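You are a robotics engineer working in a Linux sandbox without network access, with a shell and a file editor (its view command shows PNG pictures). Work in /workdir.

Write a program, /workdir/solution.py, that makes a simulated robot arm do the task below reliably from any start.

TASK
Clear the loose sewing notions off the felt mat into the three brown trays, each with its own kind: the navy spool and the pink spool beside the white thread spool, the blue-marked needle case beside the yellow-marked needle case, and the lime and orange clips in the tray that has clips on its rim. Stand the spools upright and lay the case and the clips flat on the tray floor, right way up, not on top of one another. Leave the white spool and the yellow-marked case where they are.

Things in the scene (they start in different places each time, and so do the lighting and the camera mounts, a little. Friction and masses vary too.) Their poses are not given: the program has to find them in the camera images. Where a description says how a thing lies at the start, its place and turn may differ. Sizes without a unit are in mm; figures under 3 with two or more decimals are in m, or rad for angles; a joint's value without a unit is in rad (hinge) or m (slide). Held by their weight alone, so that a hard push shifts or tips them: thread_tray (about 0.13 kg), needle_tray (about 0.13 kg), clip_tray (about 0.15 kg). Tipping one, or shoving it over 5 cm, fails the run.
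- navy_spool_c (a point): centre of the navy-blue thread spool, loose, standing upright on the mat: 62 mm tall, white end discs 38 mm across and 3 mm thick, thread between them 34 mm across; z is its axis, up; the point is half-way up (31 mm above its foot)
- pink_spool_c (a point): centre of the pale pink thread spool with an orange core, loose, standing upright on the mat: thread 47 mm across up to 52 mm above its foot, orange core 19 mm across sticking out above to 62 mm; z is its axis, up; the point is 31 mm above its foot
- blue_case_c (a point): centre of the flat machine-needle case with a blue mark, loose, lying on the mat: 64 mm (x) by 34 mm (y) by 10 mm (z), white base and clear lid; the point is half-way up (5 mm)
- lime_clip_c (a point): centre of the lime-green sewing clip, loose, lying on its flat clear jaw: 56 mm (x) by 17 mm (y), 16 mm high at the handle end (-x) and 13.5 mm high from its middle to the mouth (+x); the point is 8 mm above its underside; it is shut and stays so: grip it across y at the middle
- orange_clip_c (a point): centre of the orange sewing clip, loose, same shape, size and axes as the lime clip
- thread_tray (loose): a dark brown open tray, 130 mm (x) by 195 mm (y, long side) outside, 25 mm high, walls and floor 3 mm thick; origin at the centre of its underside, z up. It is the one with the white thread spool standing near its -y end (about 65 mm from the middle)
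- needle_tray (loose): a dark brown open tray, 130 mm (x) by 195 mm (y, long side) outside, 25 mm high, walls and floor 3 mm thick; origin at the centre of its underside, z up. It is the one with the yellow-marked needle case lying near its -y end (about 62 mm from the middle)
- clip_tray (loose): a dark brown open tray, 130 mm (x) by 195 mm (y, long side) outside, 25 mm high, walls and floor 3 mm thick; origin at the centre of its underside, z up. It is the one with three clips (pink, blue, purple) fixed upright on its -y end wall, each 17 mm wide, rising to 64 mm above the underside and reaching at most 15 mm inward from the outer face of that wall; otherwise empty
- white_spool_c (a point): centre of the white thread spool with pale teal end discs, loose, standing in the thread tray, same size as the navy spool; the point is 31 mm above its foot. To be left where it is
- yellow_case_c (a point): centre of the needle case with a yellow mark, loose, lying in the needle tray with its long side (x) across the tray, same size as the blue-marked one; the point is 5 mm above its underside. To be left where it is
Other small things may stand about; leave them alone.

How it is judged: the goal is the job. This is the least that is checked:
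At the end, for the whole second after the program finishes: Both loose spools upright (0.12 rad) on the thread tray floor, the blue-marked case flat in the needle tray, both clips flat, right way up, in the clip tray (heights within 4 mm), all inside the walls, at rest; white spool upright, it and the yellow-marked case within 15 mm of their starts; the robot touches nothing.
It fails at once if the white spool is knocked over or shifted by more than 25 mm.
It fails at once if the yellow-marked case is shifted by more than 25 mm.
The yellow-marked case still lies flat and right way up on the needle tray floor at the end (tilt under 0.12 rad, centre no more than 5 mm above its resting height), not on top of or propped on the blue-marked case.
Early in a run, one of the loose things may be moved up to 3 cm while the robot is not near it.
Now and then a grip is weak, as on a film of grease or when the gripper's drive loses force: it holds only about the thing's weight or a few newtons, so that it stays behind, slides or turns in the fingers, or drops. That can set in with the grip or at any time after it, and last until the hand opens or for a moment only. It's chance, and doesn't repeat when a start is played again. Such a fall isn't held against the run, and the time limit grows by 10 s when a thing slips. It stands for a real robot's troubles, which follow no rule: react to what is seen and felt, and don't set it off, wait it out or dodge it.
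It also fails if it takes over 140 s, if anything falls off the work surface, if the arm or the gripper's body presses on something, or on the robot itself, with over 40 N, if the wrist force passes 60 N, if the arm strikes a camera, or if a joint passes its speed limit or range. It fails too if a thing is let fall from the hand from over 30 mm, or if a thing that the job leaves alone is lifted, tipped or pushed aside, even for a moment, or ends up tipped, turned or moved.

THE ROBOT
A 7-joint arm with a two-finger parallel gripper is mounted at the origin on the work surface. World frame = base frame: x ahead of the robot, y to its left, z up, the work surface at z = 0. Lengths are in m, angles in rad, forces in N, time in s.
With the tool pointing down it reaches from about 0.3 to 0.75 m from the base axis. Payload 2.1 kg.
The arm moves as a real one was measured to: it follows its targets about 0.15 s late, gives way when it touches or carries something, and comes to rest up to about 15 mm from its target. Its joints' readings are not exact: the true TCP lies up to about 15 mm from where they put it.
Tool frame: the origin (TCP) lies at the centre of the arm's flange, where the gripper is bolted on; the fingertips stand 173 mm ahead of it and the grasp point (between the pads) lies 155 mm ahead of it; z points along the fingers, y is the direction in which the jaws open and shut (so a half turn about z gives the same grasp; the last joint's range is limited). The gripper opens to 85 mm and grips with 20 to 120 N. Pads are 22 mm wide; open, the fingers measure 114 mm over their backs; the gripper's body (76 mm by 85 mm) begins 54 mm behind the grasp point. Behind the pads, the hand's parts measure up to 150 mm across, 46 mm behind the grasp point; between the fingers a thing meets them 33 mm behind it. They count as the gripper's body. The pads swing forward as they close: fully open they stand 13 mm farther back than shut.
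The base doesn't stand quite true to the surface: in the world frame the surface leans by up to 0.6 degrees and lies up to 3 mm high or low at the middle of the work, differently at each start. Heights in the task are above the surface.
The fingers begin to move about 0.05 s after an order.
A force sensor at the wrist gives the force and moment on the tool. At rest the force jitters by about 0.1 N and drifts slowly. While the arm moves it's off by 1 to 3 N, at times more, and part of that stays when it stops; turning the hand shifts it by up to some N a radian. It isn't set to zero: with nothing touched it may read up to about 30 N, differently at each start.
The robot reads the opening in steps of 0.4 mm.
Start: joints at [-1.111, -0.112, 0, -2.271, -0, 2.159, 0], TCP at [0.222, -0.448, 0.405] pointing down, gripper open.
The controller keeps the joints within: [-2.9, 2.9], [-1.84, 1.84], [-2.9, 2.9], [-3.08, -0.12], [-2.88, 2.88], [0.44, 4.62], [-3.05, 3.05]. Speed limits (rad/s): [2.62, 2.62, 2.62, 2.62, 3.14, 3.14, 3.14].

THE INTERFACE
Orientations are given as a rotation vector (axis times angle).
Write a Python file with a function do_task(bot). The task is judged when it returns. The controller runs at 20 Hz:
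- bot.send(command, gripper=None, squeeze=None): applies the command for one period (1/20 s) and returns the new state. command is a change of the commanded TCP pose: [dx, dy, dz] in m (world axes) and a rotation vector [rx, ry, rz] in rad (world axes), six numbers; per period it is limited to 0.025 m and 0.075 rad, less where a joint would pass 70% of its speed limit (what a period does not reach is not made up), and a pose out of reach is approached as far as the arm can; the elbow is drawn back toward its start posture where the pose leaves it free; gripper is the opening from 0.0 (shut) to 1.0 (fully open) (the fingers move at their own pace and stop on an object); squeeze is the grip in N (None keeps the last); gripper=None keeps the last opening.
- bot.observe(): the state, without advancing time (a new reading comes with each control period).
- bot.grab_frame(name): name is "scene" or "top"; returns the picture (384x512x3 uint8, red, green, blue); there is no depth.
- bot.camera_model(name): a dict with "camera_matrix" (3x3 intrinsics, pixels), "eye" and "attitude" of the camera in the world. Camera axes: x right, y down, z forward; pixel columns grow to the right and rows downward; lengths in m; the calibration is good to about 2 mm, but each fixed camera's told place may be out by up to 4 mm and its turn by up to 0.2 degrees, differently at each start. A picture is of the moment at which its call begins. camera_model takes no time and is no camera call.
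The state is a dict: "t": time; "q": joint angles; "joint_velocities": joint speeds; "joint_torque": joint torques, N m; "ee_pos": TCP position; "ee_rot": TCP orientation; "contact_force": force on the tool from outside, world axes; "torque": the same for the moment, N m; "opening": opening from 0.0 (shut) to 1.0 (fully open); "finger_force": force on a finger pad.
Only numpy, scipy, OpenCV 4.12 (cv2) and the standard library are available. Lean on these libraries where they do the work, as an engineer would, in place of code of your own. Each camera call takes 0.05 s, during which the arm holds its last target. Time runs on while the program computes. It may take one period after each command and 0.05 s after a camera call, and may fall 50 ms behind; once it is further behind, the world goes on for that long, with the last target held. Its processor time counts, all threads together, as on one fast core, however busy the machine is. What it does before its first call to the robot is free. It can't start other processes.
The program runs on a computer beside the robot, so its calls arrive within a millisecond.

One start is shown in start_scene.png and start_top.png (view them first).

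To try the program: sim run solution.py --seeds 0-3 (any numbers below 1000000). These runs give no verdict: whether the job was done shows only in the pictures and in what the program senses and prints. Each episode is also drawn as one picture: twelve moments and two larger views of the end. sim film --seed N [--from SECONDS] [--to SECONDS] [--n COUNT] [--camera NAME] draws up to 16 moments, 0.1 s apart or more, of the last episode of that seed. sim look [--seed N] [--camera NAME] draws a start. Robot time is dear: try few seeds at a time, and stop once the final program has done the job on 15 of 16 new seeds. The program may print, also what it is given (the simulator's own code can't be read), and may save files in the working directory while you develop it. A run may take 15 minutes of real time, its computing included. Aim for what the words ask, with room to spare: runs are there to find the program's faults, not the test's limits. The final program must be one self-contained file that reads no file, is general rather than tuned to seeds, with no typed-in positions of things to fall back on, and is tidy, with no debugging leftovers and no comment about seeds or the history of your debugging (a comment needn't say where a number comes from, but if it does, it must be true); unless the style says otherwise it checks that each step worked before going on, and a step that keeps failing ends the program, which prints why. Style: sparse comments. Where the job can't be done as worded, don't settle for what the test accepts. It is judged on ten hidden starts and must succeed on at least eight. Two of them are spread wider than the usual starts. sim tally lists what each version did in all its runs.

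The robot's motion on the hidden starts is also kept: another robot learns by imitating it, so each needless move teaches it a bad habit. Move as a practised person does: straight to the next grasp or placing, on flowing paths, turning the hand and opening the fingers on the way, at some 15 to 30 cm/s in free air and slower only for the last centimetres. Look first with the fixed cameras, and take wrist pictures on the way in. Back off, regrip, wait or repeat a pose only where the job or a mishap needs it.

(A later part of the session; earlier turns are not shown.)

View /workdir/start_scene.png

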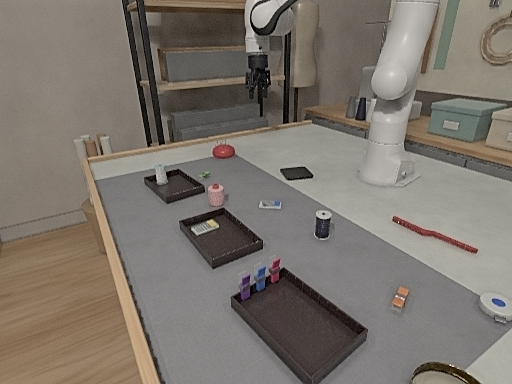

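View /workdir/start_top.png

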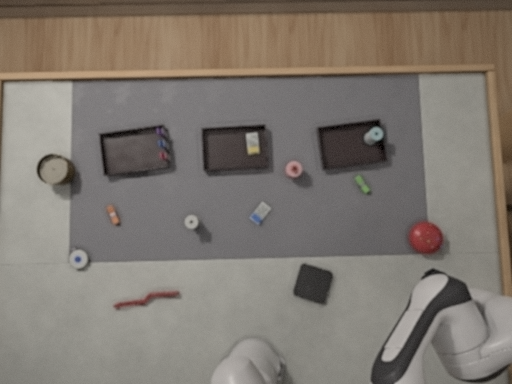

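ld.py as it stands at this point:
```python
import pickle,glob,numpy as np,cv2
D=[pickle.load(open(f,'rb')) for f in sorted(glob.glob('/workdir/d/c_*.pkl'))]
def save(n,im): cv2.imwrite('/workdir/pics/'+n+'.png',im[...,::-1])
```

```bash
cd /workdir; cat > solution.py <<'E'
"""Sort the loose sewing notions into their trays.

Things are found by matching small rendered models against the pictures. The hand's true
pose is tracked by a Kalman filter that sees the wrist's cap from above, sees the gripper
from the side and feels the surface. The top camera defines the world frame.

A hand pose is (x, y, z of the shut fingertips, tilt about x, tilt about y, yaw).
"""
from collections import deque
from itertools import permutations, product

import cv2
import numpy as np
from scipy.spatial.transform import Rotation

PI = np.pi
DT, LAG = 0.05, 0.15
TIP, STROKE, SQUEEZE = 0.173, 0.085, 40.0
CRUISE, CREEP, ACCEL, TURN_RADIUS = 0.27, 0.03, 0.7, 0.22
TOUCH_FORCE, BUMP_FORCE = 3.5, 10.0
TRAY_X, TRAY_Y, TRAY_H, FLOOR = 0.065, 0.0975, 0.025, 0.003
WORK_LO, WORK_HI = np.array([0.24, -0.56]), np.array([0.80, 0.56])
MAX_TRIES, DEADLINE = 5, 130.0
UP = np.array([0.0, 0.0, 1.0])
DOWN = np.diag([1.0, -1.0, -1.0])
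LINKS = [(0, .333, 0), (0, 0, -1), (0, .316, 1), (.0825, 0, 1), (-.0825, .384, -1),
         (0, 0, 1), (.088, .107, 1)]
CAP_CENTRE, CAP_LEAN, CAP_RADIUS = np.array([0.084, 0.083, 0.0]), 0.2, 0.030
OPPONENT = np.array([[.33, .33, .33], [1.4, -1.4, 0], [.6, .6, -1.2]], np.float32)


class GiveUp(Exception):
    pass


# ---------------------------------------------------------------- geometry

def rot(v):
    return cv2.Rodrigues(np.array(v, float))[0]


def wrap(a, period=2 * PI):
    return (a + period / 2) % period - period / 2


def ease(s):
    s = np.clip(s, 0, 1)
    return s * s * (3 - 2 * s)


def limit(v, size):
    return v * min(1.0, size / (np.linalg.norm(v) + 1e-12))


def heading(a):
    return np.array([np.cos(a), np.sin(a)])


def transform(T, points):
    return points @ T[:3, :3].T + T[:3, 3]


def attitude(pose):
    return rot([pose[3], pose[4], 0]) @ rot(UP * pose[5]) @ DOWN


def pose_of(p, R, near_yaw):
    z = R[:, 2]
    tilt = np.array([z[1], -z[0], 0]) / np.sinc(np.arccos(np.clip(-z[2], -1, 1)) / PI)
    x = rot(-tilt) @ R[:, 0]
    return np.r_[p + TIP * z, tilt[:2], near_yaw + wrap(np.arctan2(x[1], x[0]) - near_yaw)]


def link_frames(q, T):
    frames = []
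    for (a, d, sa), angle in zip(LINKS, q):
        ca, c, s = 1 - abs(sa), np.cos(angle), np.sin(angle)
        T = T @ np.array([[c, -s, 0, a], [s * ca, c * ca, -sa, -sa * d],
                          [s * sa, c * sa, ca, ca * d], [0, 0, 0, 1]])
        frames.append(T)
    return frames


def circle(n):
    return heading(np.arange(n) * 2 * PI / n).T


def cylinder(r, z0, z1):
    return np.array([[*(r * c), z] for z in (z0, z1) for c in circle(16)]) / 1000


def box(x0, x1, y, z0, z1):
    return np.array(list(product((x0, x1), (-y, y), (z0, z1)))) / 1000


def linkage(gap):
    """Pivots (y, z in mm) of one finger: inner link's two ends, outer knuckle's three."""
    dy = gap * 500 - 5.7
    dz = np.sqrt(57.5 ** 2 - dy ** 2)
    a, c = np.array([13.2, 71.7]), np.array([30.6, 65.7])
    b = a + [dy, dz]
    return a, b, c, c + 31.7 * heading(np.arctan2(dz, dy) - 0.99), b + [18, -6.5]


def set_back(gap):
    """How far the fingertips stand behind their shut position."""
    return (linkage(0)[1][1] - linkage(gap)[1][1]) / 1000


def gripper_parts(gap):
    a, b, c, d, e = linkage(gap)
    y, z, ring = gap * 500, b[1], circle(8)
    bars = [(c, d, 6, 7), (d, e, 5.5, 12.5), (a, b, 5, 16), (b, e, 5, 10)]
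    profiles = [(np.r_[u + r * ring, v + r * ring], w) for u, v, r, w in bars]
    profiles.append((np.array([[y, z + 6], [y + 12, z], [y + 12, z + 30], [y + 8, z + 43], [y, z + 43]]), 11))
    profiles.append((np.array([[0, 40], [37, 40], [37, 68], [16, 92], [0, 92]]), 13))
    return [cylinder(37, 0, 48)] + [
        np.vstack([np.c_[np.full(len(yz), x), yz * [side, 1]] for x in (-w, w)]) / 1000
        for yz, w in profiles for side in (-1, 1)]


def hand_balls(gap):
    """Balls (x, y, z, radius) that cover the hand, in the tool frame moved to the fingertips."""
    a, b, _, d, e = linkage(gap)
    pad = [(gap * 500 + 7, b[1] + z) for z in (37, 24, 11)]
    half = [(5, *p, 7) for p in pad] + [(7, *p, 8) for p in (d, e, (d + e) / 2)]
    half += [(10, *b, 9), (10, *(a + b) / 2, 10)]
    balls = [(sx * x, sy * y, z, r) for x, y, z, r in half for sx in (-1, 1) for sy in (-1, 1)]
    balls += [(0, 0, 70, 24), (0, 0, 35, 44), (0, 0, -25, 55)]
    return np.array(balls) / 1000 - [0, 0, TIP, 0]


def gaps(centres, radii, obstacles):
    """Least distance from balls to upright capsules (ax, ay, bx, by, radius, top)."""
    ax, ay, bx, by, r, top = obstacles.T
    x, y, ux, uy = centres[..., :1] - ax, centres[..., 1:2] - ay, bx - ax, by - ay
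    s = np.clip((x * ux + y * uy) / (ux * ux + uy * uy + 1e-12), 0, 1)
    side, above = np.hypot(x - s * ux, y - s * uy) - r, centres[..., 2:] - top
    d = np.where((side > 0) & (above > 0), np.hypot(side, above), np.maximum(side, above))
    return (d.min(-1) - radii).min(-1)


def clearance(poses, balls, obstacles):
    poses = np.array(poses)
    turn = Rotation.from_rotvec(poses[:, 3:] * [1, 1, 0]) * Rotation.from_rotvec(poses[:, 3:] * UP)
    centres = balls[:, :3] @ (turn.as_matrix() @ DOWN).transpose(0, 2, 1) + poses[:, None, :3]
    return gaps(centres, balls[:, 3], obstacles)


# ---------------------------------------------------------------- vision

class Camera:
    def __init__(self, K, eye, R, blur):
        self.K, self.eye, self.R, self.blur = K, eye, R, blur

    def project(self, points):
        p = (points - self.eye) @ self.R @ self.K.T
        return p[..., :2] / p[..., 2:]

    def ground(self, uv, z):
        ray = self.R @ np.linalg.solve(self.K, [uv[0], uv[1], 1.0])
        return self.eye + ray * (z - self.eye[2]) / ray[2]

    def draw(self, parts, colours, back, pad):
        """Paint convex parts in order; returns the patch and its corner pixel."""
        outlines = [self.project(p) for p in parts]
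        every = np.vstack(outlines)
        corner = np.floor(every.min(0)).astype(int) - pad
        w, h = np.ceil(every.max(0)).astype(int) + pad + 1 - corner
        patch = np.empty((4 * h, 4 * w, len(back)), np.uint8)
        cv2.rectangle(patch, (0, 0), (4 * int(w), 4 * int(h)), tuple(map(float, back)), -1)
        for uv, colour in zip(outlines, colours):
            hull = cv2.convexHull(np.int32(((uv - corner) * 4 + 1.5) * 16))
            cv2.fillConvexPoly(patch, hull, tuple(map(float, colour)), 8, 4)
        patch = cv2.resize(patch, (w, h), interpolation=cv2.INTER_AREA)
        return np.float32(patch), corner


def blur(image, sigma):
    return cv2.GaussianBlur(image, (0, 0), sigma)


def window(image, corner, shape, reach):
    h, w = shape[:2]
    centre = (corner[0] + (w - 1) / 2, corner[1] + (h - 1) / 2)
    return cv2.getRectSubPix(image, (w + 2 * reach, h + 2 * reach), centre, patchType=cv2.CV_32F)


def vertex(a, b, c):
    bend = a - 2 * b + c
    return float(np.clip((a - c) / (2 * bend), -1, 1)) if bend < -1e-9 else 0.0


def peak(scores):
    """Sub-pixel offset of the best score from the middle, and that score."""
    inner = scores[1:-1, 1:-1]
    y, x = np.add(np.unravel_index(inner.argmax(), inner.shape), 1)
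    at = np.array([x + vertex(*scores[y, x - 1:x + 2]), y + vertex(*scores[y - 1:y + 2, x])])
    return at - len(scores) // 2, float(scores[y, x])


def match_dark(camera, grey, parts, reach, below=None):
    """Pixel shift of a dark shape's outline from where it is expected, and its contrast."""
    mask, corner = camera.draw(parts, [(255,)] * len(parts), (0,), 4)
    kernel = blur(mask, 1.5) - mask
    if below is not None:
        kernel[:max(0, int(camera.project(below)[1]) - corner[1])] = 0
    scores = cv2.matchTemplate(window(grey, corner, mask.shape, reach), kernel - kernel.mean(), cv2.TM_CCORR)
    return peak(scores / np.abs(kernel).sum())


def match_colour(camera, image, parts, colours, back, reach):
    """Pixel shift of a coloured model from where it is expected, and their correlation."""
    order = np.argsort([-np.linalg.norm(p.mean(0) - camera.eye) for p in parts])
    patch, corner = camera.draw([parts[i] for i in order], [(*colours[i], 255) for i in order], (*back, 0), 3)
    patch = blur(patch, camera.blur)
    weight = np.minimum(blur(patch[..., 3], 1.3) / 60, 1)
    model = cv2.transform(patch[..., :3], OPPONENT)
    model -= np.tensordot(weight, model, 2) / weight.sum()
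    seen = cv2.transform(window(image, corner, weight.shape, reach), OPPONENT)
    seen -= seen.mean((0, 1))

    def total(values):
        return cv2.matchTemplate(np.ascontiguousarray(values), weight, cv2.TM_CCORR)

    spread = total((seen ** 2).sum(2)) - sum(total(c) ** 2 for c in cv2.split(seen)) / weight.sum()
    energy = float((model ** 2 * weight[..., None]).sum())
    cross = cv2.matchTemplate(seen, model * weight[..., None], cv2.TM_CCORR)
    return peak(cross / np.sqrt((spread + 0.03 * energy) * energy))


class Thing:
    """A loose notion. It rests turned by yaw, after `roll` quarter turns about its own x."""

    def __init__(self, name, kind, size, model, tint, fixed=False):
        self.name, self.kind, self.tint, self.fixed = name, kind, np.float32(tint), fixed
        self.size = np.array(size) / 1000
        self.parts, self.colours = zip(*model)
        self.xy, self.yaw, self.roll = None, 0.0, 0
        self.seen, self.checked, self.missing, self.tries = 0.0, False, False, 0

    def height(self, roll=None):
        return self.size[1 if (self.roll if roll is None else roll) % 2 else 2]

    def stands(self, roll=None):
        return self.kind == "spool" and (self.roll if roll is None else roll) == 0

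    def turn(self, yaw, roll):
        return rot(UP * yaw) @ rot([roll * PI / 2, 0, 0])

    def balls(self):
        half = self.size / 2
        if self.kind == "spool":
            return np.array([[0, 0, z * (half[2] - half[0]), half[0]] for z in (-1, 0, 1)])
        r = half[2]
        return np.array([[x * (half[0] - r), y * (half[1] - r), 0, r]
                         for x in (-1, -.5, 0, .5, 1) for y in (-1, 1)])

    def capsule(self, base):
        extent = np.abs(self.turn(0, self.roll) @ self.size)[:2] / 2
        along = heading(self.yaw + PI / 2 * extent.argmax()) * np.ptp(extent) * 1.25
        return [*(self.xy - along), *(self.xy + along), extent.min(), base + self.height()]


def make_things():
    def reel(disc, thread):
        return [(cylinder(17, -28, 28), thread), (cylinder(19, 28, 31), disc),
                (cylinder(19, -31, -28), np.multiply(disc, 0.85)),
                (cylinder(3.5, 31, 31), (50, 50, 50)), (cylinder(3.5, -31, -31), (50, 50, 50))]

    def case(mark):
        return [(box(-32, 0, 17, -5, 5), (165, 165, 162)), (box(0, 32, 17, -5, 5), (165, 165, 162)),
                (box(11, 29, 15, 12, 12) - [0, 0, .007], mark)]

    def clip(colour):
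        return [(box(-28, -5, 8.5, 3, 7), colour), (box(5, 28, 8.5, 2, 5.5), colour),
                (box(-5, 5, 8.5, 1, 5), np.add(colour, 165) / 2)]

    pink = [(cylinder(23.5, -31, 20), (155, 115, 115)), (cylinder(23.5, 20, 21), (185, 140, 140)),
            (cylinder(9.5, 21, 31), (155, 80, 70)), (cylinder(4, 31, 31), (80, 35, 30))]
    return [
        Thing("white spool", "spool", (38, 38, 62), reel((150, 180, 180), (135, 138, 133)), (-1, 1, 0), True),
        Thing("yellow case", "case", (64, 34, 10), case((180, 165, 95)), (.5, .5, -1), True),
        Thing("navy spool", "spool", (38, 38, 62), reel((185, 183, 175), (35, 37, 52)), (.33, .33, .33)),
        Thing("pink spool", "spool", (47, 47, 62), pink, (1, -1, 0)),
        Thing("blue case", "case", (64, 34, 10), case((75, 105, 170)), (-1, 0, 1)),
        Thing("lime clip", "clip", (56, 17, 16), clip((125, 168, 95)), (-.5, 1, -.5)),
        Thing("orange clip", "clip", (56, 17, 16), clip((180, 120, 80)), (1, 0, -1))]


class Tray:
    SLOTS = {"spool": (-0.006, 0.052), "case": (0.010,), "clip": (-0.030, 0.046)}

    def __init__(self, xy, yaw):
        self.xy, self.yaw, self.kind = xy, yaw, None

    def world(self, points):
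        return np.asarray(points) @ rot(UP * self.yaw)[:2, :2].T + self.xy

    def local(self, points):
        return (points - self.xy) @ rot(UP * self.yaw)[:2, :2]

    def holds(self, xy):
        return bool((np.abs(self.local(xy)) < [TRAY_X, TRAY_Y]).all())

    def corners(self, inset=0.0):
        return self.world(np.array([[-1, -1], [1, -1], [1, 1], [-1, 1]]) * [TRAY_X - inset, TRAY_Y - inset])

    def solid(self, z):
        return np.vstack([np.c_[self.corners(), np.full(4, z + h)] for h in (0, TRAY_H)])

    def capsules(self, z):
        c = self.corners(FLOOR / 2)
        walls = [[*c[i], *c[i - 1], FLOOR / 2, z + TRAY_H] for i in range(4)]
        if self.kind == "clip":
            walls.append([*self.world([[-.05, .004 - TRAY_Y], [.05, .004 - TRAY_Y]]).ravel(), .011, z + .064])
        return walls


class Calibration:
    """Errors of the joint readings, the base's and the scene camera's pose, and the surface."""

    def __init__(self, top, scene):
        self.top, self.told_scene = top, scene
        self.x = np.zeros(22)
        self.P = np.diag(np.r_[[.005] * 7, [.0025] * 3, [.002] * 3, [.0035] * 3, [.003] * 3, .002, .005, .005] ** 2)

    def base(self, x):
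        T = np.eye(4)
        T[:3, :3] = rot(x[10:13])
        T[:3, 3] = self.top.eye - T[:3, :3] @ self.top.eye + x[7:10]
        return T

    def frames(self, q, x=None):
        x = self.x if x is None else x
        return link_frames(q + x[:7], self.base(x))

    def scene(self, x=None):
        x = self.x if x is None else x
        told, T = self.told_scene, self.base(x)
        return Camera(told.K, transform(T, told.eye + x[13:16]), T[:3, :3] @ rot(x[16:19]) @ told.R, told.blur)

    def surface(self, xy, x=None):
        x = self.x if x is None else x
        z = x[19] + x[20] * (xy[0] - 0.5) + x[21] * xy[1]
        return transform(self.base(x), np.array([xy[0], xy[1], z]))[2]

    def update(self, predict, surprise, sigma):
        now = np.atleast_1d(predict(self.x))
        H = np.array([(predict(self.x + 1e-5 * e) - now) / 1e-5 for e in np.eye(len(self.x))]).T
        inverse = np.linalg.inv(H @ self.P @ H.T + sigma ** 2 * np.eye(len(now)))
        surprise = np.atleast_1d(surprise)
        if surprise @ inverse @ surprise < 20:
            gain = self.P @ H.T @ inverse
            self.x = self.x + gain @ surprise
            self.P = self.P - gain @ H @ self.P

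    def loosen(self):
        self.P[:7, :7] += 0.0012 ** 2 * np.eye(7)

    def see_cap(self, image, q):
        link = self.frames(q)[5]
        u, v = self.top.project(transform(link, CAP_CENTRE))
        if not (15 < u < image.shape[1] - 15 and 15 < v < image.shape[0] - 15):
            return
        axes = np.array([[np.cos(CAP_LEAN), -np.sin(CAP_LEAN), 0], [0, 0, 1]])
        disc = transform(link, CAP_CENTRE + CAP_RADIUS * circle(24) @ axes)
        shift, contrast = match_dark(self.top, np.minimum(image[..., 1], 120), [disc], 12)
        if contrast > 6:
            self.update(lambda x: self.top.project(transform(self.frames(q, x)[5], CAP_CENTRE)), shift, 0.6)

    def see_gripper(self, image, q, gap):
        flange = self.frames(q)[6]
        parts = [transform(flange, p) for p in gripper_parts(gap)]
        shift, contrast = match_dark(self.scene(), np.clip(image[..., 1], 35, 100), parts, 9,
                                     transform(flange, 0.045 * UP))
        if contrast > 5:
            self.update(lambda x: self.scene(x).project(transform(self.frames(q, x)[6], 0.1 * UP)), shift, 0.5)

    def see_tray(self, image, tray):
        def middle(x):
            z = self.surface(tray.xy, x) + TRAY_H / 2
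            return self.scene(x).project(self.top.ground(pixel, z))

        z = self.surface(tray.xy)
        pixel = self.top.project(np.r_[tray.xy, z + TRAY_H / 2])
        shift, contrast = match_dark(self.scene(), np.clip(image[..., 1], 25, 65), [tray.solid(z)], 7)
        if contrast > 4:
            self.update(middle, shift, 0.7)

    def touch(self, q, point):
        def height(x):
            p = transform(self.frames(q, x)[6], point)
            return p[2] - self.surface(p, x)

        self.update(height, -height(self.x), 0.0008)


class World:
    """What is known about the trays, the notions and the clutter."""

    def __init__(self, calibration):
        self.cal, self.top = calibration, calibration.top
        self.things = make_things()
        self.trays, self.clutter = [], []
        self.gain = 1.0

    def tray(self, kind):
        return next(t for t in self.trays if t.kind == kind)

    def floor(self, xy):
        return self.cal.surface(xy) + FLOOR * any(t.holds(xy) for t in self.trays)

    def centre(self, thing):
        return np.r_[thing.xy, self.floor(thing.xy) + thing.height() / 2]

    def obstacles(self, skip=None):
        walls = [c for t in self.trays for c in t.capsules(self.cal.surface(t.xy))]
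        things = [t.capsule(self.floor(t.xy)) for t in self.things if t is not skip]
        return np.array(walls + things + self.clutter)

    def room(self, thing):
        balls = thing.balls()
        centres = balls[:, :3] @ thing.turn(thing.yaw, thing.roll).T + self.centre(thing)
        return gaps(centres, balls[:, 3], self.obstacles(thing))

    def stowed(self, thing):
        return (not thing.missing and thing.roll == 0 and self.tray(thing.kind).holds(thing.xy)
                and self.room(thing) > -0.002)

    def arm_balls(self, state):
        F = self.cal.frames(state["q"])
        spots = [(F[1], 0, 0, 0, .10), (F[2], 0, 0, -.2, .08), (F[2], 0, 0, -.1, .08), (F[2], 0, 0, 0, .08),
                 (F[3], 0, 0, .04, .08), (F[3], 0, 0, -.04, .08), (F[4], 0, 0, -.3, .07), (F[4], 0, 0, -.22, .07),
                 (F[4], 0, .06, -.15, .05), (F[4], 0, .08, -.08, .05), (F[4], 0, .07, 0, .065),
                 (F[5], 0, 0, 0, .055), (F[5], .088, .05, 0, .05), (F[5], .088, 0, 0, .055),
                 (F[6], 0, 0, -.04, .05), (F[6], .04, .04, -.025, .04)]
        spots += [(F[6], x, y, z + TIP, r) for x, y, z, r in hand_balls(state["opening"] * STROKE)]
        return np.array([[*transform(T, np.array(p)), r] for T, *p, r in spots])

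    @staticmethod
    def hidden(camera, point, arm, radius=0.03):
        length = np.linalg.norm(point - camera.eye)
        ray, offsets = (point - camera.eye) / length, arm[:, :3] - camera.eye
        depth = offsets @ ray
        miss = np.linalg.norm(offsets - depth[:, None] * ray, axis=1)
        return bool(((miss < arm[:, 3] + radius * depth / length) & (depth < length + 0.02)).any())

    def match(self, thing, camera, image, xy, yaw, roll, reach):
        centre = np.r_[xy, self.floor(xy) + thing.height(roll) / 2]
        uv, R = camera.project(centre), thing.turn(yaw, roll)
        around = cv2.getRectSubPix(image, (31, 31), tuple(uv))[::3, ::3].reshape(-1, 3)
        colours = np.minimum(np.multiply(thing.colours, self.gain), 255)
        shift, score = match_colour(camera, image, [p @ R.T + centre for p in thing.parts], colours,
                                    np.median(around, axis=0), reach)
        return score, camera.ground(uv + shift, centre[2])[:2], yaw, roll

    def refine(self, thing, image, fit):
        _, xy, yaw, roll = fit
        for step in () if thing.stands(roll) else (0.2, 0.1):
            fits = [self.match(thing, self.top, image, xy, yaw + d, roll, 3) for d in (-step, 0, step)]
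            scores = [f[0] for f in fits]
            yaw += step * (vertex(*scores) if np.argmax(scores) == 1 else np.argmax(scores) - 1)
            xy = fits[np.argmax(scores)][1]
        return self.match(thing, self.top, image, xy, yaw, roll, 3)

    def sweep(self, thing, image, xy, roll, reach):
        span = PI if thing.kind == "clip" and roll != 1 else 2 * PI
        yaws = [0.0] if thing.stands(roll) else np.arange(0, span, PI / 7)
        return max((self.match(thing, self.top, image, xy, yaw, roll, reach) for yaw in yaws), key=lambda f: f[0])

    def candidates(self, thing, image, arm, count):
        tint = cv2.transform(np.float32(image), thing.tint[None])
        if thing.tint.sum() > 0.5:
            tint = cv2.morphologyEx(tint, cv2.MORPH_TOPHAT, np.ones((17, 17), np.uint8))
        tint = blur(tint, 3) - cv2.blur(tint, (31, 31))
        rows, columns = np.nonzero((tint == cv2.dilate(tint, np.ones((13, 13), np.uint8))) & (tint > 2))
        found = []
        for i in np.argsort(-tint[rows, columns]):
            p = self.top.ground((columns[i], rows[i]), thing.height(0) * 0.7)
            if (WORK_LO < p[:2]).all() and (p[:2] < WORK_HI).all() and not self.hidden(self.top, p, arm, 0.01):
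                found.append(p[:2])
                if len(found) == count:
                    break
        return found

    def vacant(self, thing, xy):
        return all(t is thing or t.xy is None or t.missing or np.linalg.norm(t.xy - xy) > 0.014 for t in self.things)

    def accept(self, thing, fit, time):
        _, thing.xy, thing.yaw, thing.roll = fit
        thing.seen, thing.checked, thing.missing = time, True, False

    def search(self, thing, image, arm, rolls):
        """The best fit anywhere on the work area for each way of resting."""
        places = self.candidates(thing, image, arm, 10 if thing.tint.sum() > 0.5 else 4)
        places = [xy for xy in places if self.vacant(thing, xy)]
        fits = []
        for roll in rolls:
            rough = [self.sweep(thing, image, xy, roll, 11) for xy in places]
            rough = [f for f in rough if self.vacant(thing, f[1])]
            if rough:
                fits.append(self.refine(thing, image, max(rough, key=lambda f: f[0])))
        return fits

    def fit_tray(self, grey, tray):
        z = self.cal.surface(tray.xy)
        for step in (0.04, 0.02):
            fits = [match_dark(self.top, grey, [Tray(tray.xy, tray.yaw + d).solid(z)], 5) for d in (-step, 0, step)]
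            middle = np.r_[tray.xy, z + TRAY_H / 2]
            tray.xy = self.top.ground(self.top.project(middle) + fits[1][0], middle[2])[:2]
            tray.yaw += step * vertex(*(f[1] for f in fits))

    @staticmethod
    def tray_grey(image):
        return 50 * np.log(np.float32(np.clip(image[..., 1], 20, 90)))

    def find_trays(self, image):
        cell = 0.004
        grid = np.stack(np.meshgrid(np.arange(0.25, 0.95, cell), np.arange(-0.64, 0.64, cell), [TRAY_H]), -1)[:, :, 0]
        grey = self.tray_grey(image)
        plan = cv2.remap(grey, np.float32(self.top.project(grid)), None, cv2.INTER_LINEAR,
                         borderMode=cv2.BORDER_REPLICATE)
        yaws, scores = np.arange(-PI / 2, PI / 2, PI / 36), []
        for yaw in yaws:
            kernel = np.zeros((71, 71), np.float32)
            for inset, sign in ((-0.008, 1), (0.003, -1)):
                outline = Tray(np.zeros(2), yaw).corners(inset) / cell + 35
                line = cv2.polylines(np.zeros_like(kernel), [np.int32(outline.round())], True, 1, 2)
                kernel += sign * line / line.sum()
            scores.append(cv2.filter2D(plan, -1, kernel))
        best, which = np.max(scores, 0), np.argmax(scores, 0)
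        for _ in range(3):
            i, j = np.unravel_index(best.argmax(), best.shape)
            if best[i, j] < 12:
                raise GiveUp("three trays cannot be seen")
            tray = Tray(grid[i, j, :2], yaws[which[i, j]])
            self.fit_tray(grey, tray)
            self.trays.append(tray)
            best[(np.abs(tray.local(grid[..., :2])) < [TRAY_X + .055, TRAY_Y + .055]).all(-1)] = 0

    def find_clutter(self, top_image, scene_image):
        """Round bystanders; each is as tall as the height at which both cameras see its rim."""
        circles = cv2.HoughCircles(top_image[..., 1], cv2.HOUGH_GRADIENT_ALT, 1, 15, param1=60, param2=0.6,
                                   minRadius=8, maxRadius=24)
        scene, ring = self.cal.scene(), circle(32)
        colour = cv2.transform(np.float32(scene_image), OPPONENT)
        for u, v, r in [] if circles is None else circles[0]:
            foot = self.top.ground((u, v), 0.04)[:2]
            if min(np.linalg.norm(t.xy - foot) for t in self.things) < 0.035 or np.linalg.norm(foot) < 0.2:
                continue
            rims = []
            for z in np.arange(0.01, 0.16, 0.003):
                centre = self.top.ground((u, v), z)
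                radius = np.linalg.norm(self.top.ground((u + r, v), z) - centre)
                inner, outer = (cv2.remap(colour, np.float32(scene.project(
                    centre + np.c_[ring * (radius + d), np.zeros(32)]))[None], None, cv2.INTER_LINEAR)
                    for d in (-0.004, 0.005))
                rims.append((np.sqrt(np.linalg.norm(inner - outer, axis=2)).mean(), *centre, radius))
            _, x, y, z, radius = max(rims)
            self.clutter.append([x, y, x, y, radius + 0.003, z + 0.012])

    def survey(self, state, top_image, scene_image):
        arm = self.arm_balls(state)
        middle = self.top.project(np.r_[(WORK_LO + WORK_HI) / 2, 0])
        self.gain = np.median(cv2.getRectSubPix(top_image, (300, 150), tuple(middle))) / 110
        self.find_trays(top_image)
        for thing in self.things:
            fits = self.search(thing, top_image, arm, [0])
            if not fits or fits[0][0] < 0.5:
                raise GiveUp(f"the {thing.name} cannot be seen")
            self.accept(thing, fits[0], state["t"])
            if thing.fixed:
                tray = min(self.trays, key=lambda t: np.linalg.norm(t.xy - thing.xy))
                if tray.kind or not tray.holds(thing.xy):
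                    raise GiveUp(f"the {thing.name} is not in a tray of its own")
                tray.kind = thing.kind
                tray.yaw += PI * (tray.local(thing.xy)[1] > 0)
        tray = self.tray(None)
        tray.kind = "clip"
        ends = [np.c_[tray.world([[x, y] for x in np.linspace(-.05, .05, 21)]), np.full(21, .045)]
                for y in (.004 - TRAY_Y, TRAY_Y - .004)]
        vivid = [np.ptp(cv2.remap(top_image, np.float32(self.top.project(e))[None], None, cv2.INTER_LINEAR),
                        axis=2).mean() for e in ends]
        tray.yaw += PI * np.argmax(vivid)
        for tray in self.trays:
            self.cal.see_tray(scene_image, tray)
        self.find_clutter(top_image, scene_image)

    def track(self, state, image, held):
        """Follow whatever the arm does not hide from the top camera."""
        arm = self.arm_balls(state)
        for thing in self.things:
            if thing is held or thing.missing or self.hidden(self.top, self.centre(thing), arm, 0.04):
                continue
            fit = self.match(thing, self.top, image, thing.xy, thing.yaw, thing.roll, 4)
            if fit[0] < 0.75:
                fit = self.refine(thing, image, self.sweep(thing, image, thing.xy, thing.roll, 14))
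            elif not thing.checked or np.linalg.norm(fit[1] - thing.xy) > 0.003:
                fit = self.refine(thing, image, fit)
            if fit[0] > 0.65 and self.vacant(thing, fit[1]):
                self.accept(thing, fit, state["t"])
            elif not thing.checked:
                thing.missing = True

    def recover(self, thing, state, top_image, scene_image):
        """Find a thing that may have fallen, however it lies."""
        arm = self.arm_balls(state)
        fits = self.search(thing, top_image, arm, {"spool": (0, 1), "case": (0,), "clip": (0, 1, 2)}[thing.kind])
        fits = [f for f in fits if f[0] > 0.6]
        if fits:
            self.accept(thing, max(fits, key=lambda f: f[0]), state["t"])


# ---------------------------------------------------------------- motion

def arc(start, goal, rise, fall, height):
    """Poses straight up, over on rounded corners and straight down."""
    a, b = start[:3] + rise * UP, goal[:3] + fall * UP
    over_a, over_b = np.r_[a[:2], max(height, a[2])], np.r_[b[:2], max(height, b[2])]
    inset = limit((over_b - over_a) / 2, 0.10)
    s = np.linspace(0, 1, 16)[:, None]

    def bend(p, q, r):
        return (1 - s) ** 2 * p + 2 * s * (1 - s) * q + s ** 2 * r

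    points = np.vstack([bend(a, over_a, over_a + inset), np.linspace(over_a + inset, over_b - inset, 18)[1:-1],
                        bend(over_b - inset, over_b, b)])
    run = np.r_[0, np.linalg.norm(np.diff(points, axis=0), axis=1).cumsum()]
    turn = start[3:] + ease(run / (run[-1] + 1e-9))[:, None] * (goal[3:] - start[3:])
    return np.c_[points, turn]


def route(start, goal, rise, fall, balls, obstacles):
    """The lowest arc that keeps clear."""
    lowest = min(max(start[2] + rise, goal[2] + fall), goal[2] + fall + 0.04) + 0.025
    for height in np.arange(lowest, lowest + 0.2, 0.015):
        poses = arc(start, goal, rise, fall, height)
        room = clearance(poses, balls, obstacles)
        near_ends = np.linalg.norm(poses[:, None, :2] - poses[[0, -1], :2], axis=2)
        if (room > np.minimum(0.022, (room[[0, -1]] - 0.002 + 0.3 * near_ends).min(1))).all():
            break
    return np.vstack([start, poses, goal])


def schedule(poses, creep):
    """Times for the poses: at cruising speed, easing at bends, creeping for the last `creep` metres."""
    scale = np.r_[1, 1, 1, [TURN_RADIUS] * 3]
    run = np.r_[0, (np.linalg.norm(np.diff(poses, axis=0) * scale, axis=1) + 1e-9).cumsum()]
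    s, ds = np.linspace(0, run[-1], max(8, int(run[-1] / 0.003)), retstep=True)
    poses = np.column_stack([np.interp(s, run, column) for column in poses.T])
    bend = np.linalg.norm(np.gradient(np.gradient(poses[:, :3], ds, axis=0), ds, axis=0), axis=1)
    cap = np.minimum(CRUISE ** 2, 1.5 * ACCEL / (bend + 1e-6))
    cap[s >= s[-1] - creep] = CREEP ** 2
    cap[[0, -1]] = 0
    speed = np.sqrt((cap + 2 * ACCEL * np.abs(s[:, None] - s)).min(1))
    return poses, np.r_[0, (2 * ds / (speed[1:] + speed[:-1])).cumsum()]


class Arm:
    """Follows true poses, making up for the joints' friction and the readings' errors."""

    def __init__(self, bot, calibration):
        self.bot, self.cal = bot, calibration
        self.state = bot.observe()
        self.sent_p, self.sent_R = np.array(self.state["ee_pos"]), rot(self.state["ee_rot"])
        self.target = pose_of(self.sent_p, self.sent_R, self.state["q"][0] - self.state["q"][6])
        self.bias, self.trim = np.zeros(6), np.zeros(6)
        self.past = deque([(self.state["t"], self.target)], 12)
        self.forces = deque([self.state["contact_force"][2]] * 8, 8)
        self.order = STROKE

    @property
    def gap(self):
        return self.state["opening"] * STROKE

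    def pose(self):
        T = self.cal.frames(self.state["q"])[6]
        return pose_of(T[:3, 3], T[:3, :3], self.target[5])

    def push(self):
        """The recent rise of the upward force on the hand."""
        forces = list(self.forces)
        return forces[-1] - np.median(forces[:5])

    def step(self, target, gap=None, trim=True):
        self.target, self.order = target, self.order if gap is None else gap
        want = target - self.bias + self.trim
        R = attitude(want)
        move = limit(want[:3] - TIP * R[:, 2] - self.sent_p, 0.0245)
        turn = limit(Rotation.from_matrix(R @ self.sent_R.T).as_rotvec(), 0.074)
        self.sent_p, self.sent_R = self.sent_p + move, rot(turn) @ self.sent_R
        self.state = self.bot.send(np.r_[move, turn], gripper=min(1.0, self.order / STROKE), squeeze=SQUEEZE)
        self.forces.append(self.state["contact_force"][2])
        self.past.append((self.state["t"], target))
        told = pose_of(self.state["ee_pos"], rot(self.state["ee_rot"]), target[5])
        self.bias += 0.35 * (self.pose() - told - self.bias)
        if trim:
            times, targets = zip(*self.past)
            due = np.array([np.interp(self.state["t"] - LAG, times, c) for c in np.array(targets).T])
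            most = np.array([.004, .004, .004, .03, .03, .03])
            self.trim += 0.16 * np.clip(due - told - self.bias, -most, most)
            self.trim = np.clip(self.trim, -8 * most, 8 * most)

    def halt(self):
        self.target = self.pose()
        self.past = deque([(self.state["t"], self.target)], 12)

    def picture(self, name):
        state = self.bot.observe()
        image = self.bot.grab_frame(name)
        self.state = self.bot.observe()
        return state, image

    def follow(self, poses, creep=0.0, each=None):
        """Run a path. `each(time left)` may return a reason to stop, which is passed on."""
        poses, times = schedule(poses, creep)
        self.shift, applied, clock = np.zeros(6), np.zeros(6), 0.0
        last = self.state["t"] = self.bot.observe()["t"]
        while clock < times[-1]:
            clock += DT + min(DT, self.state["t"] - last)
            applied += np.r_[limit(0.35 * (self.shift - applied)[:3], 0.006), 0.2 * (self.shift - applied)[3:]]
            self.step(np.array([np.interp(clock, times, c) for c in poses.T]) + applied)
            last = self.state["t"]
            reason = each and each(times[-1] - clock)
            if reason:
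                return reason
        return None


# ---------------------------------------------------------------- the job

class Job:
    def __init__(self, bot):
        def camera(name, softness):
            model = bot.camera_model(name)
            return Camera(np.array(model["camera_matrix"]), np.array(model["eye"]), rot(model["attitude"]), softness)

        self.cal = Calibration(camera("top", 0.9), camera("scene", 0.6))
        self.world, self.arm = World(self.cal), Arm(bot, self.cal)
        self.loose = [t for t in self.world.things if not t.fixed]
        self.held, self.rise = None, 0.0

    def look_top(self, track=True):
        state, image = self.arm.picture("top")
        self.cal.see_cap(image, state["q"])
        if track:
            self.world.track(state, image, self.held)
        return state, image

    def look_scene(self):
        state, image = self.arm.picture("scene")
        self.cal.see_gripper(image, state["q"], state["opening"] * STROKE)
        return state, image

    def turn_cost(self, poses):
        poses = np.array(poses)
        wrist = np.abs(np.arctan2(poses[:, 1], poses[:, 0]) - poses[:, 5])
        return 0.03 * np.abs(poses[:, 5] - self.arm.target[5]) + 0.1 * np.maximum(wrist - 1.6, 0) + 10 * (wrist > 2.5)

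    def plan_grasp(self, thing):
        """The cheapest grasp as (cost, clearance, pose, opening). A toppled thing is taken at a slant."""
        centre, here = self.world.centre(thing), self.arm.target[5]
        width = thing.size[0 if thing.roll else 1]
        lean = PI / 4 if thing.roll else 0.0
        tilt = lean * heading(thing.yaw)
        tips = {"spool": 0.005 if thing.roll else 0.018}.get(thing.kind, 0.0015) + 0.011 * np.sin(lean)
        depth = (thing.height() / 2 - tips) / np.cos(lean) + set_back(width)
        if thing.stands():
            yaws, slides = here + np.arange(-8, 9) * PI / 12, [0.0]
        else:
            yaws = here + wrap(thing.yaw + 2 * lean - here, PI) + np.array([-PI, 0, PI])
            slides = [0.0] if thing.roll else [0.0, -0.008, 0.008]
        poses = []
        for yaw, slide in product(yaws, slides):
            pose = np.r_[centre, tilt, yaw]
            pose[:3] += attitude(pose) @ [slide, 0, depth]
            poses.append(pose)
        effort = self.turn_cost(poses) + 2 * np.abs(np.tile(slides, len(yaws)))
        obstacles, options = self.world.obstacles(thing), []
        for spare, penalty in ((0.030, 0.0), (0.018, 0.05)):
            gap = min(STROKE, width + spare)
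            room = clearance(poses, hand_balls(gap), obstacles)
            cost = effort + penalty + 15 * np.maximum(0.016 - room, 0)
            options.append((cost.min(), room[cost.argmin()], poses[cost.argmin()], gap))
        return min(options, key=lambda o: o[0])

    def plan_place(self, thing, offset, turn, gap):
        """Where to set the held thing down, as (hand pose, xy, yaw, roll)."""
        tray, here = self.world.tray(thing.kind), self.arm.target
        roll = max(thing.roll - 1, 0)
        slots = np.array(Tray.SLOTS[thing.kind])
        if thing.kind == "spool":
            turns = np.arange(-12, 13) * PI / 12 if thing.roll else np.arange(-6, 7) * PI / 12
        else:
            aligned = tray.yaw + PI / 2 * (thing.kind == "clip" and not thing.roll)
            step = PI / 2 if thing.roll else PI
            turns = wrap(aligned - thing.yaw, step) + np.arange(-PI, PI + 0.1, step)
        obstacles = self.world.obstacles(thing)
        obstacles = obstacles[np.linalg.norm(obstacles[:, :2] - tray.xy, axis=1) < 0.3]
        balls = np.vstack([hand_balls(gap), self.load(thing, offset, turn)])
        z = self.world.floor(tray.xy) + thing.height(roll) / 2
        attitudes = [np.r_[0, 0, 0, -PI / 4 * bool(thing.roll) * heading(thing.yaw + d), here[5] + d] for d in turns]
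        attitudes = [a - np.r_[attitude(a) @ offset, 0, 0, 0] for a in attitudes]
        grid = list(product((-0.03, -0.015, 0, 0.015, 0.03), np.arange(-0.06, 0.07, 0.015)))
        for spots in (np.c_[0 * slots, slots], np.array(grid)):
            places = tray.world(spots)
            poses = [a + np.r_[xy, z, 0, 0, 0] for xy in places for a in attitudes]
            room = clearance(poses, balls, obstacles)
            stray = np.hypot(spots[:, :1], spots[:, 1:] - slots).min(1) + 0.3 * spots[:, 1]
            cost = self.turn_cost(poses) + np.repeat(stray, len(turns)) + 30 * np.maximum(0.016 - room, 0)
            best = cost.argmin()
            if room[best] > 0.008:
                break
        if room[best] < 0:
            raise GiveUp(f"there is no room for the {thing.name} in its tray")
        return poses[best], places[best // len(turns)], thing.yaw + turns[best % len(turns)], roll

    @staticmethod
    def load(thing, offset, turn):
        balls = thing.balls()
        return np.c_[balls[:, :3] @ turn.T + offset, balls[:, 3]]

    def choose(self, todo):
        """The first thing of the shortest round, putting off what is hemmed in or was not seen lately."""
        doubt = {t: 40 * max(0.008 - self.plan_grasp(t)[1], 0) + 0.15 * (self.arm.state["t"] - t.seen > 4)
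                 for t in todo}
        homes = {t: self.world.tray(t.kind).xy for t in todo}

        def length(order):
            starts = [self.arm.target[:2]] + [homes[t] for t in order]
            return doubt[order[0]] + sum(np.hypot(*(t.xy - s)) for t, s in zip(order, starts))

        return min(permutations(todo), key=length)[0]

    def travel(self, goal, fall, balls, gap=None, feel=0.0, thing=None):
        """Fly to a pose, looking on the way; with `feel`, creep on through it until contact."""
        arm, start = self.arm, self.arm.target
        poses = route(start, goal, self.rise, fall, balls, self.world.obstacles(self.held))
        creep = 0.008 + feel
        poses[-1, 2] -= feel
        aim = None if thing is None else np.r_[thing.xy, thing.yaw]
        grip, began, slow = arm.gap, arm.state["t"], creep / CREEP
        looks = deque([(slow + 1.5, self.look_top), (slow + 0.95, self.look_top),
                       (slow + 0.7, self.look_scene), (slow + 0.35, lambda: self.look_top(False)),
                       (slow + 0.2, self.look_scene)])
        self.cal.loosen()

        def each(left):
            if self.held and arm.gap < grip - 0.006:
                return "lost"
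            if gap is not None and arm.target[2] > start[2] + self.rise - 0.002:
                arm.order = gap
            if left < slow + 0.6 and arm.push() > (TOUCH_FORCE if feel and left < slow - LAG else BUMP_FORCE):
                return "contact"
            while len(looks) > 1 and left < looks[1][0]:
                looks.popleft()
            if looks and left < looks[0][0] and arm.state["t"] > began + 0.4:
                looks.popleft()[1]()
                if thing is not None:
                    turned = 0 if thing.stands() else wrap(thing.yaw - aim[2], PI)
                    arm.shift = np.r_[thing.xy - aim[:2], 0, 0, 0, turned]
            return None

        reason = arm.follow(poses, creep, each)
        if reason:
            arm.halt()
        return reason

    def work_fingers(self, gap, target):
        arm, recent = self.arm, deque([self.arm.gap], 3)
        for tick in range(30):
            arm.step(target, gap, trim=False)
            recent.append(arm.gap)
            if abs(arm.gap - gap) < 0.002 or (tick > 3 and np.ptp(recent) < 0.0005):
                break

    def pick(self, thing):
        arm = self.arm
        _, room, goal, gap = self.plan_grasp(thing)
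        if room < -0.004:
            raise GiveUp(f"there is no room for the fingers around the {thing.name}")
        width, flat = thing.size[0 if thing.roll else 1], thing.kind != "spool"
        fall = max(0.035, self.world.floor(thing.xy) + thing.height() + 0.008 - goal[2])
        swing = set_back(gap) - set_back(width)
        level = goal[2]
        if flat:
            goal = goal - np.r_[0, 0, swing + 0.0015, 0, 0, 0]
        doubt = 0.002 if self.touched else 0.006
        reason = self.travel(goal + np.r_[0, 0, doubt * flat, 0, 0, 0], fall, hand_balls(gap), gap,
                             (0.012 + doubt) * flat, thing)
        self.rise = fall
        target = arm.target
        if reason == "contact":
            if not flat or target[2] > goal[2] + 0.009:
                print(f"the fingers met something above the {thing.name}")
                return False
            if not thing.roll:
                floor = self.world.floor(thing.xy) - self.cal.surface(thing.xy)
                self.cal.touch(arm.state["q"], UP * (TIP - set_back(gap) + floor))
                self.touched = True
                arm.halt()
            target = arm.target + np.r_[0, 0, level - goal[2], 0, 0, 0]
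        self.work_fingers(0.0, target)
        if abs(arm.gap - width) > 0.008:
            print(f"the fingers missed the {thing.name}")
            self.work_fingers(gap, target)
            return False
        self.held = thing
        return True

    def place(self, thing):
        arm = self.arm
        pose = arm.pose()
        R = attitude(pose)
        offset = R.T @ (self.world.centre(thing) - pose[:3]) * [1, 0, 1]
        turn = R.T @ thing.turn(thing.yaw, thing.roll)
        release = min(STROKE, arm.gap + 0.016)
        goal, xy, yaw, roll = self.plan_place(thing, offset, turn, release)
        self.rise = 0.025
        balls = np.vstack([hand_balls(arm.gap), self.load(thing, offset, turn)])
        reason = self.travel(goal + [0, 0, 0.003, 0, 0, 0], 0.03, balls, feel=0.013)
        self.held = None
        if reason == "lost":
            print(f"the {thing.name} slipped out of the fingers")
            thing.xy = (arm.target[:3] + attitude(arm.target) @ offset)[:2]
            return False
        self.work_fingers(release, arm.target)
        thing.xy, thing.yaw, thing.roll, thing.checked = xy, yaw, roll, False
        self.rise = max(0.025, self.world.floor(xy) + thing.height() + 0.006 - arm.target[2])
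        return True

    def stand_aside(self, xy, swing):
        """Swing the arm out of the top camera's view of a place."""
        arm = self.arm
        bearing, now = np.arctan2(xy[1], xy[0]), np.arctan2(arm.target[1], arm.target[0])
        side = -1 if bearing + swing > 1.1 else 1
        goal = np.r_[0.5 * heading(bearing + side * swing), 0.16, 0, 0, arm.target[5]]
        goal[5] += bearing + side * swing - now
        arm.follow(route(arm.target, goal, self.rise, 0.0, hand_balls(arm.gap), self.world.obstacles()))
        self.rise = 0.0

    def find_again(self, thing):
        for swing in (0.5, 0.9, -0.7):
            self.stand_aside(thing.xy, swing)
            state, top_image = self.look_top()
            if thing.missing:
                self.world.recover(thing, state, top_image, self.look_scene()[1])
            if thing.checked and not thing.missing:
                return
        raise GiveUp(f"the {thing.name} cannot be found")

    def run(self):
        self.touched = False
        state, top_image = self.arm.picture("top")
        self.world.survey(state, top_image, self.arm.picture("scene")[1])
        while True:
            missing = [t for t in self.loose if t.missing]
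            todo = [t for t in self.loose if not self.world.stowed(t)]
            unchecked = [t for t in self.loose if not t.checked]
            if not todo and not unchecked:
                return
            if self.arm.state["t"] > DEADLINE:
                raise GiveUp("time is up")
            if missing or not todo:
                self.find_again((missing + unchecked)[0])
                continue
            thing = self.choose(todo)
            thing.tries += 1
            if thing.tries > MAX_TRIES:
                raise GiveUp(f"the {thing.name} is not in its tray after {MAX_TRIES} tries")
            if not (self.pick(thing) and self.place(thing)):
                thing.missing, thing.checked = True, False


def do_task(bot):
    cv2.setNumThreads(1)
    try:
        Job(bot).run()
        print("all five notions are in their trays")
    except GiveUp as reason:
        print(f"stopped: {reason}")
E
cat > off.py <<'E'
from ld import *
import solution as S,time,sys
cv2.setNumThreads(1)
np.set_printoptions(precision=3,suppress=True,linewidth=190)
class B:
    def __init__(s,d):s.d=d
    def observe(s):return s.d['o']
    def camera_model(s,n):return s.d['m'][n]
def over(j,im,cam,k=2):
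    im=cv2.resize(im,None,fx=k,fy=k,interpolation=cv2.INTER_CUBIC);w=j.world
    def poly(P,c):cv2.polylines(im,[cv2.convexHull(np.int32((cam.project(P)+.5)*k))],True,c,1)
    for t in w.trays:poly(t.solid(j.cal.surface(t.xy)),(255,255,0))
    for t in w.things:poly(np.vstack(t.parts)@t.turn(t.yaw,t.roll).T+w.centre(t),(255,0,0))
    for c in w.clutter:poly(S.cylinder(c[4]*1e3,0,c[5]*1e3)+[c[0],c[1],0],(0,255,255))
    return im
if __name__=='__main__':
  ims=[]
  for d in D:
    j=S.Job(B(d));sc=[];acc=j.world.accept
    j.world.accept=lambda t,f,tt:(sc.append(f[0]),acc(t,f,tt))
    t=time.time()
    try:j.world.survey(d['o'],d['top'][0],d['scene'][0])
    except S.GiveUp as e:print(e);continue
    t1=time.time();j.choose(j.loose);t2=time.time();j.world.track(d['o'],d['top'][1],None);t3=time.time()
    print('%.2f %.3f %.3f'%(t1-t,t2-t1,t3-t2),np.array(sc[:7]),np.array([t.yaw for t in j.world.trays]),np.array([j.plan_grasp(t)[1] for t in j.loose]),np.array(j.world.clutter)[:,5])
    ims.append(np.hstack([over(j,d['top'][0],j.cal.top)[160:600,60:960],over(j,d['scene'][0],j.cal.scene())[240:680,120:]]))
  save('z',np.vstack(ims[:4]));save('z2',np.vstack(ims[5:9]))
E
python3 off.py
```

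View /workdir/pics/z2.png

```text
1.11 0.022 0.053 [0.92  0.928 0.882 0.863 0.877 0.711 0.813] [ 0.133 -0.047  0.008] [ 0.066  0.018 -0.037  0.078  0.041] [0.121 0.022 0.043 0.133 0.028 0.022 0.106 0.085]
1.21 0.035 0.081 [0.908 0.933 0.916 0.867 0.873 0.801 0.739] [-0.153 -0.153  0.065] [0.042 0.052 0.076 0.021 0.099] [0.079 0.133 0.028 0.022 0.022]
1.52 0.038 0.083 [0.922 0.935 0.898 0.884 0.88  0.769 0.538] [-0.136 -0.122 -0.1  ] [0.029 0.063 0.11  0.018 0.074] [0.022 0.085 0.043 0.034 0.025 0.1   0.043 0.154 0.121 0.085]
1.02 0.022 0.087 [0.899 0.932 0.937 0.824 0.901 0.744 0.678] [-0.14  -0.073 -0.074] [0.05  0.084 0.015 0.017 0.044] [0.139 0.028 0.064 0.076 0.037]
1.05 0.023 0.062 [0.901 0.879 0.925 0.82  0.88  0.64  0.826] [-0.008 -0.101  0.02 ] [0.028 0.024 0.101 0.052 0.023] [0.133 0.076 0.022 0.091 0.022 0.073]
1.04 0.022 0.058 [0.885 0.928 0.936 0.738 0.867 0.73  0.778] [-0.099 -0.142 -0.053] [0.041 0.053 0.043 0.019 0.021] [0.07  0.136 0.097 0.022 0.046 0.022]
1.05 0.024 0.057 [0.927 0.926 0.95  0.91  0.893 0.696 0.79 ] [-0.047 -0.048  0.087] [0.026 0.068 0.076 0.078 0.018] [0.076 0.136 0.022 0.022 0.034 0.091]
1.01 0.030 0.020 [0.862 0.887 0.915 0.801 0.896 0.765 0.861] [-0.091 -0.066  0.092] [0.048 0.057 0.073 0.013 0.029] [0.121 0.133 0.076 0.028]
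the orange clip cannot be seen
1.02 0.021 0.027 [0.899 0.935 0.897 0.74  0.888 0.772 0.832] [-0.118  0.093  0.13 ] [0.05  0.022 0.017 0.028 0.018] [0.136 0.031 0.022 0.082 0.07 ]
0.98 0.025 0.021 [0.929 0.937 0.897 0.848 0.861 0.792 0.781] [ 0.085 -0.027 -0.119] [0.072 0.019 0.016 0.006 0.032] [0.073 0.022 0.028 0.133 0.028 0.079 0.097]
1.12 0.027 0.029 [0.824 0.93  0.938 0.514 0.857 0.807 0.841] [ 0.091 -0.152 -0.067] [0.069 0.041 0.042 0.042 0.051] [0.076 0.136 0.031 0.1   0.061 0.1   0.076 0.022]
1.06 0.025 0.061 [0.925 0.922 0.917 0.875 0.814 0.697 0.765] [-0.102 -0.119  0.003] [0.068 0.103 0.055 0.032 0.038] [0.13  0.124 0.043 0.022 0.058 0.049 0.079]
the white spool cannot be seen
```

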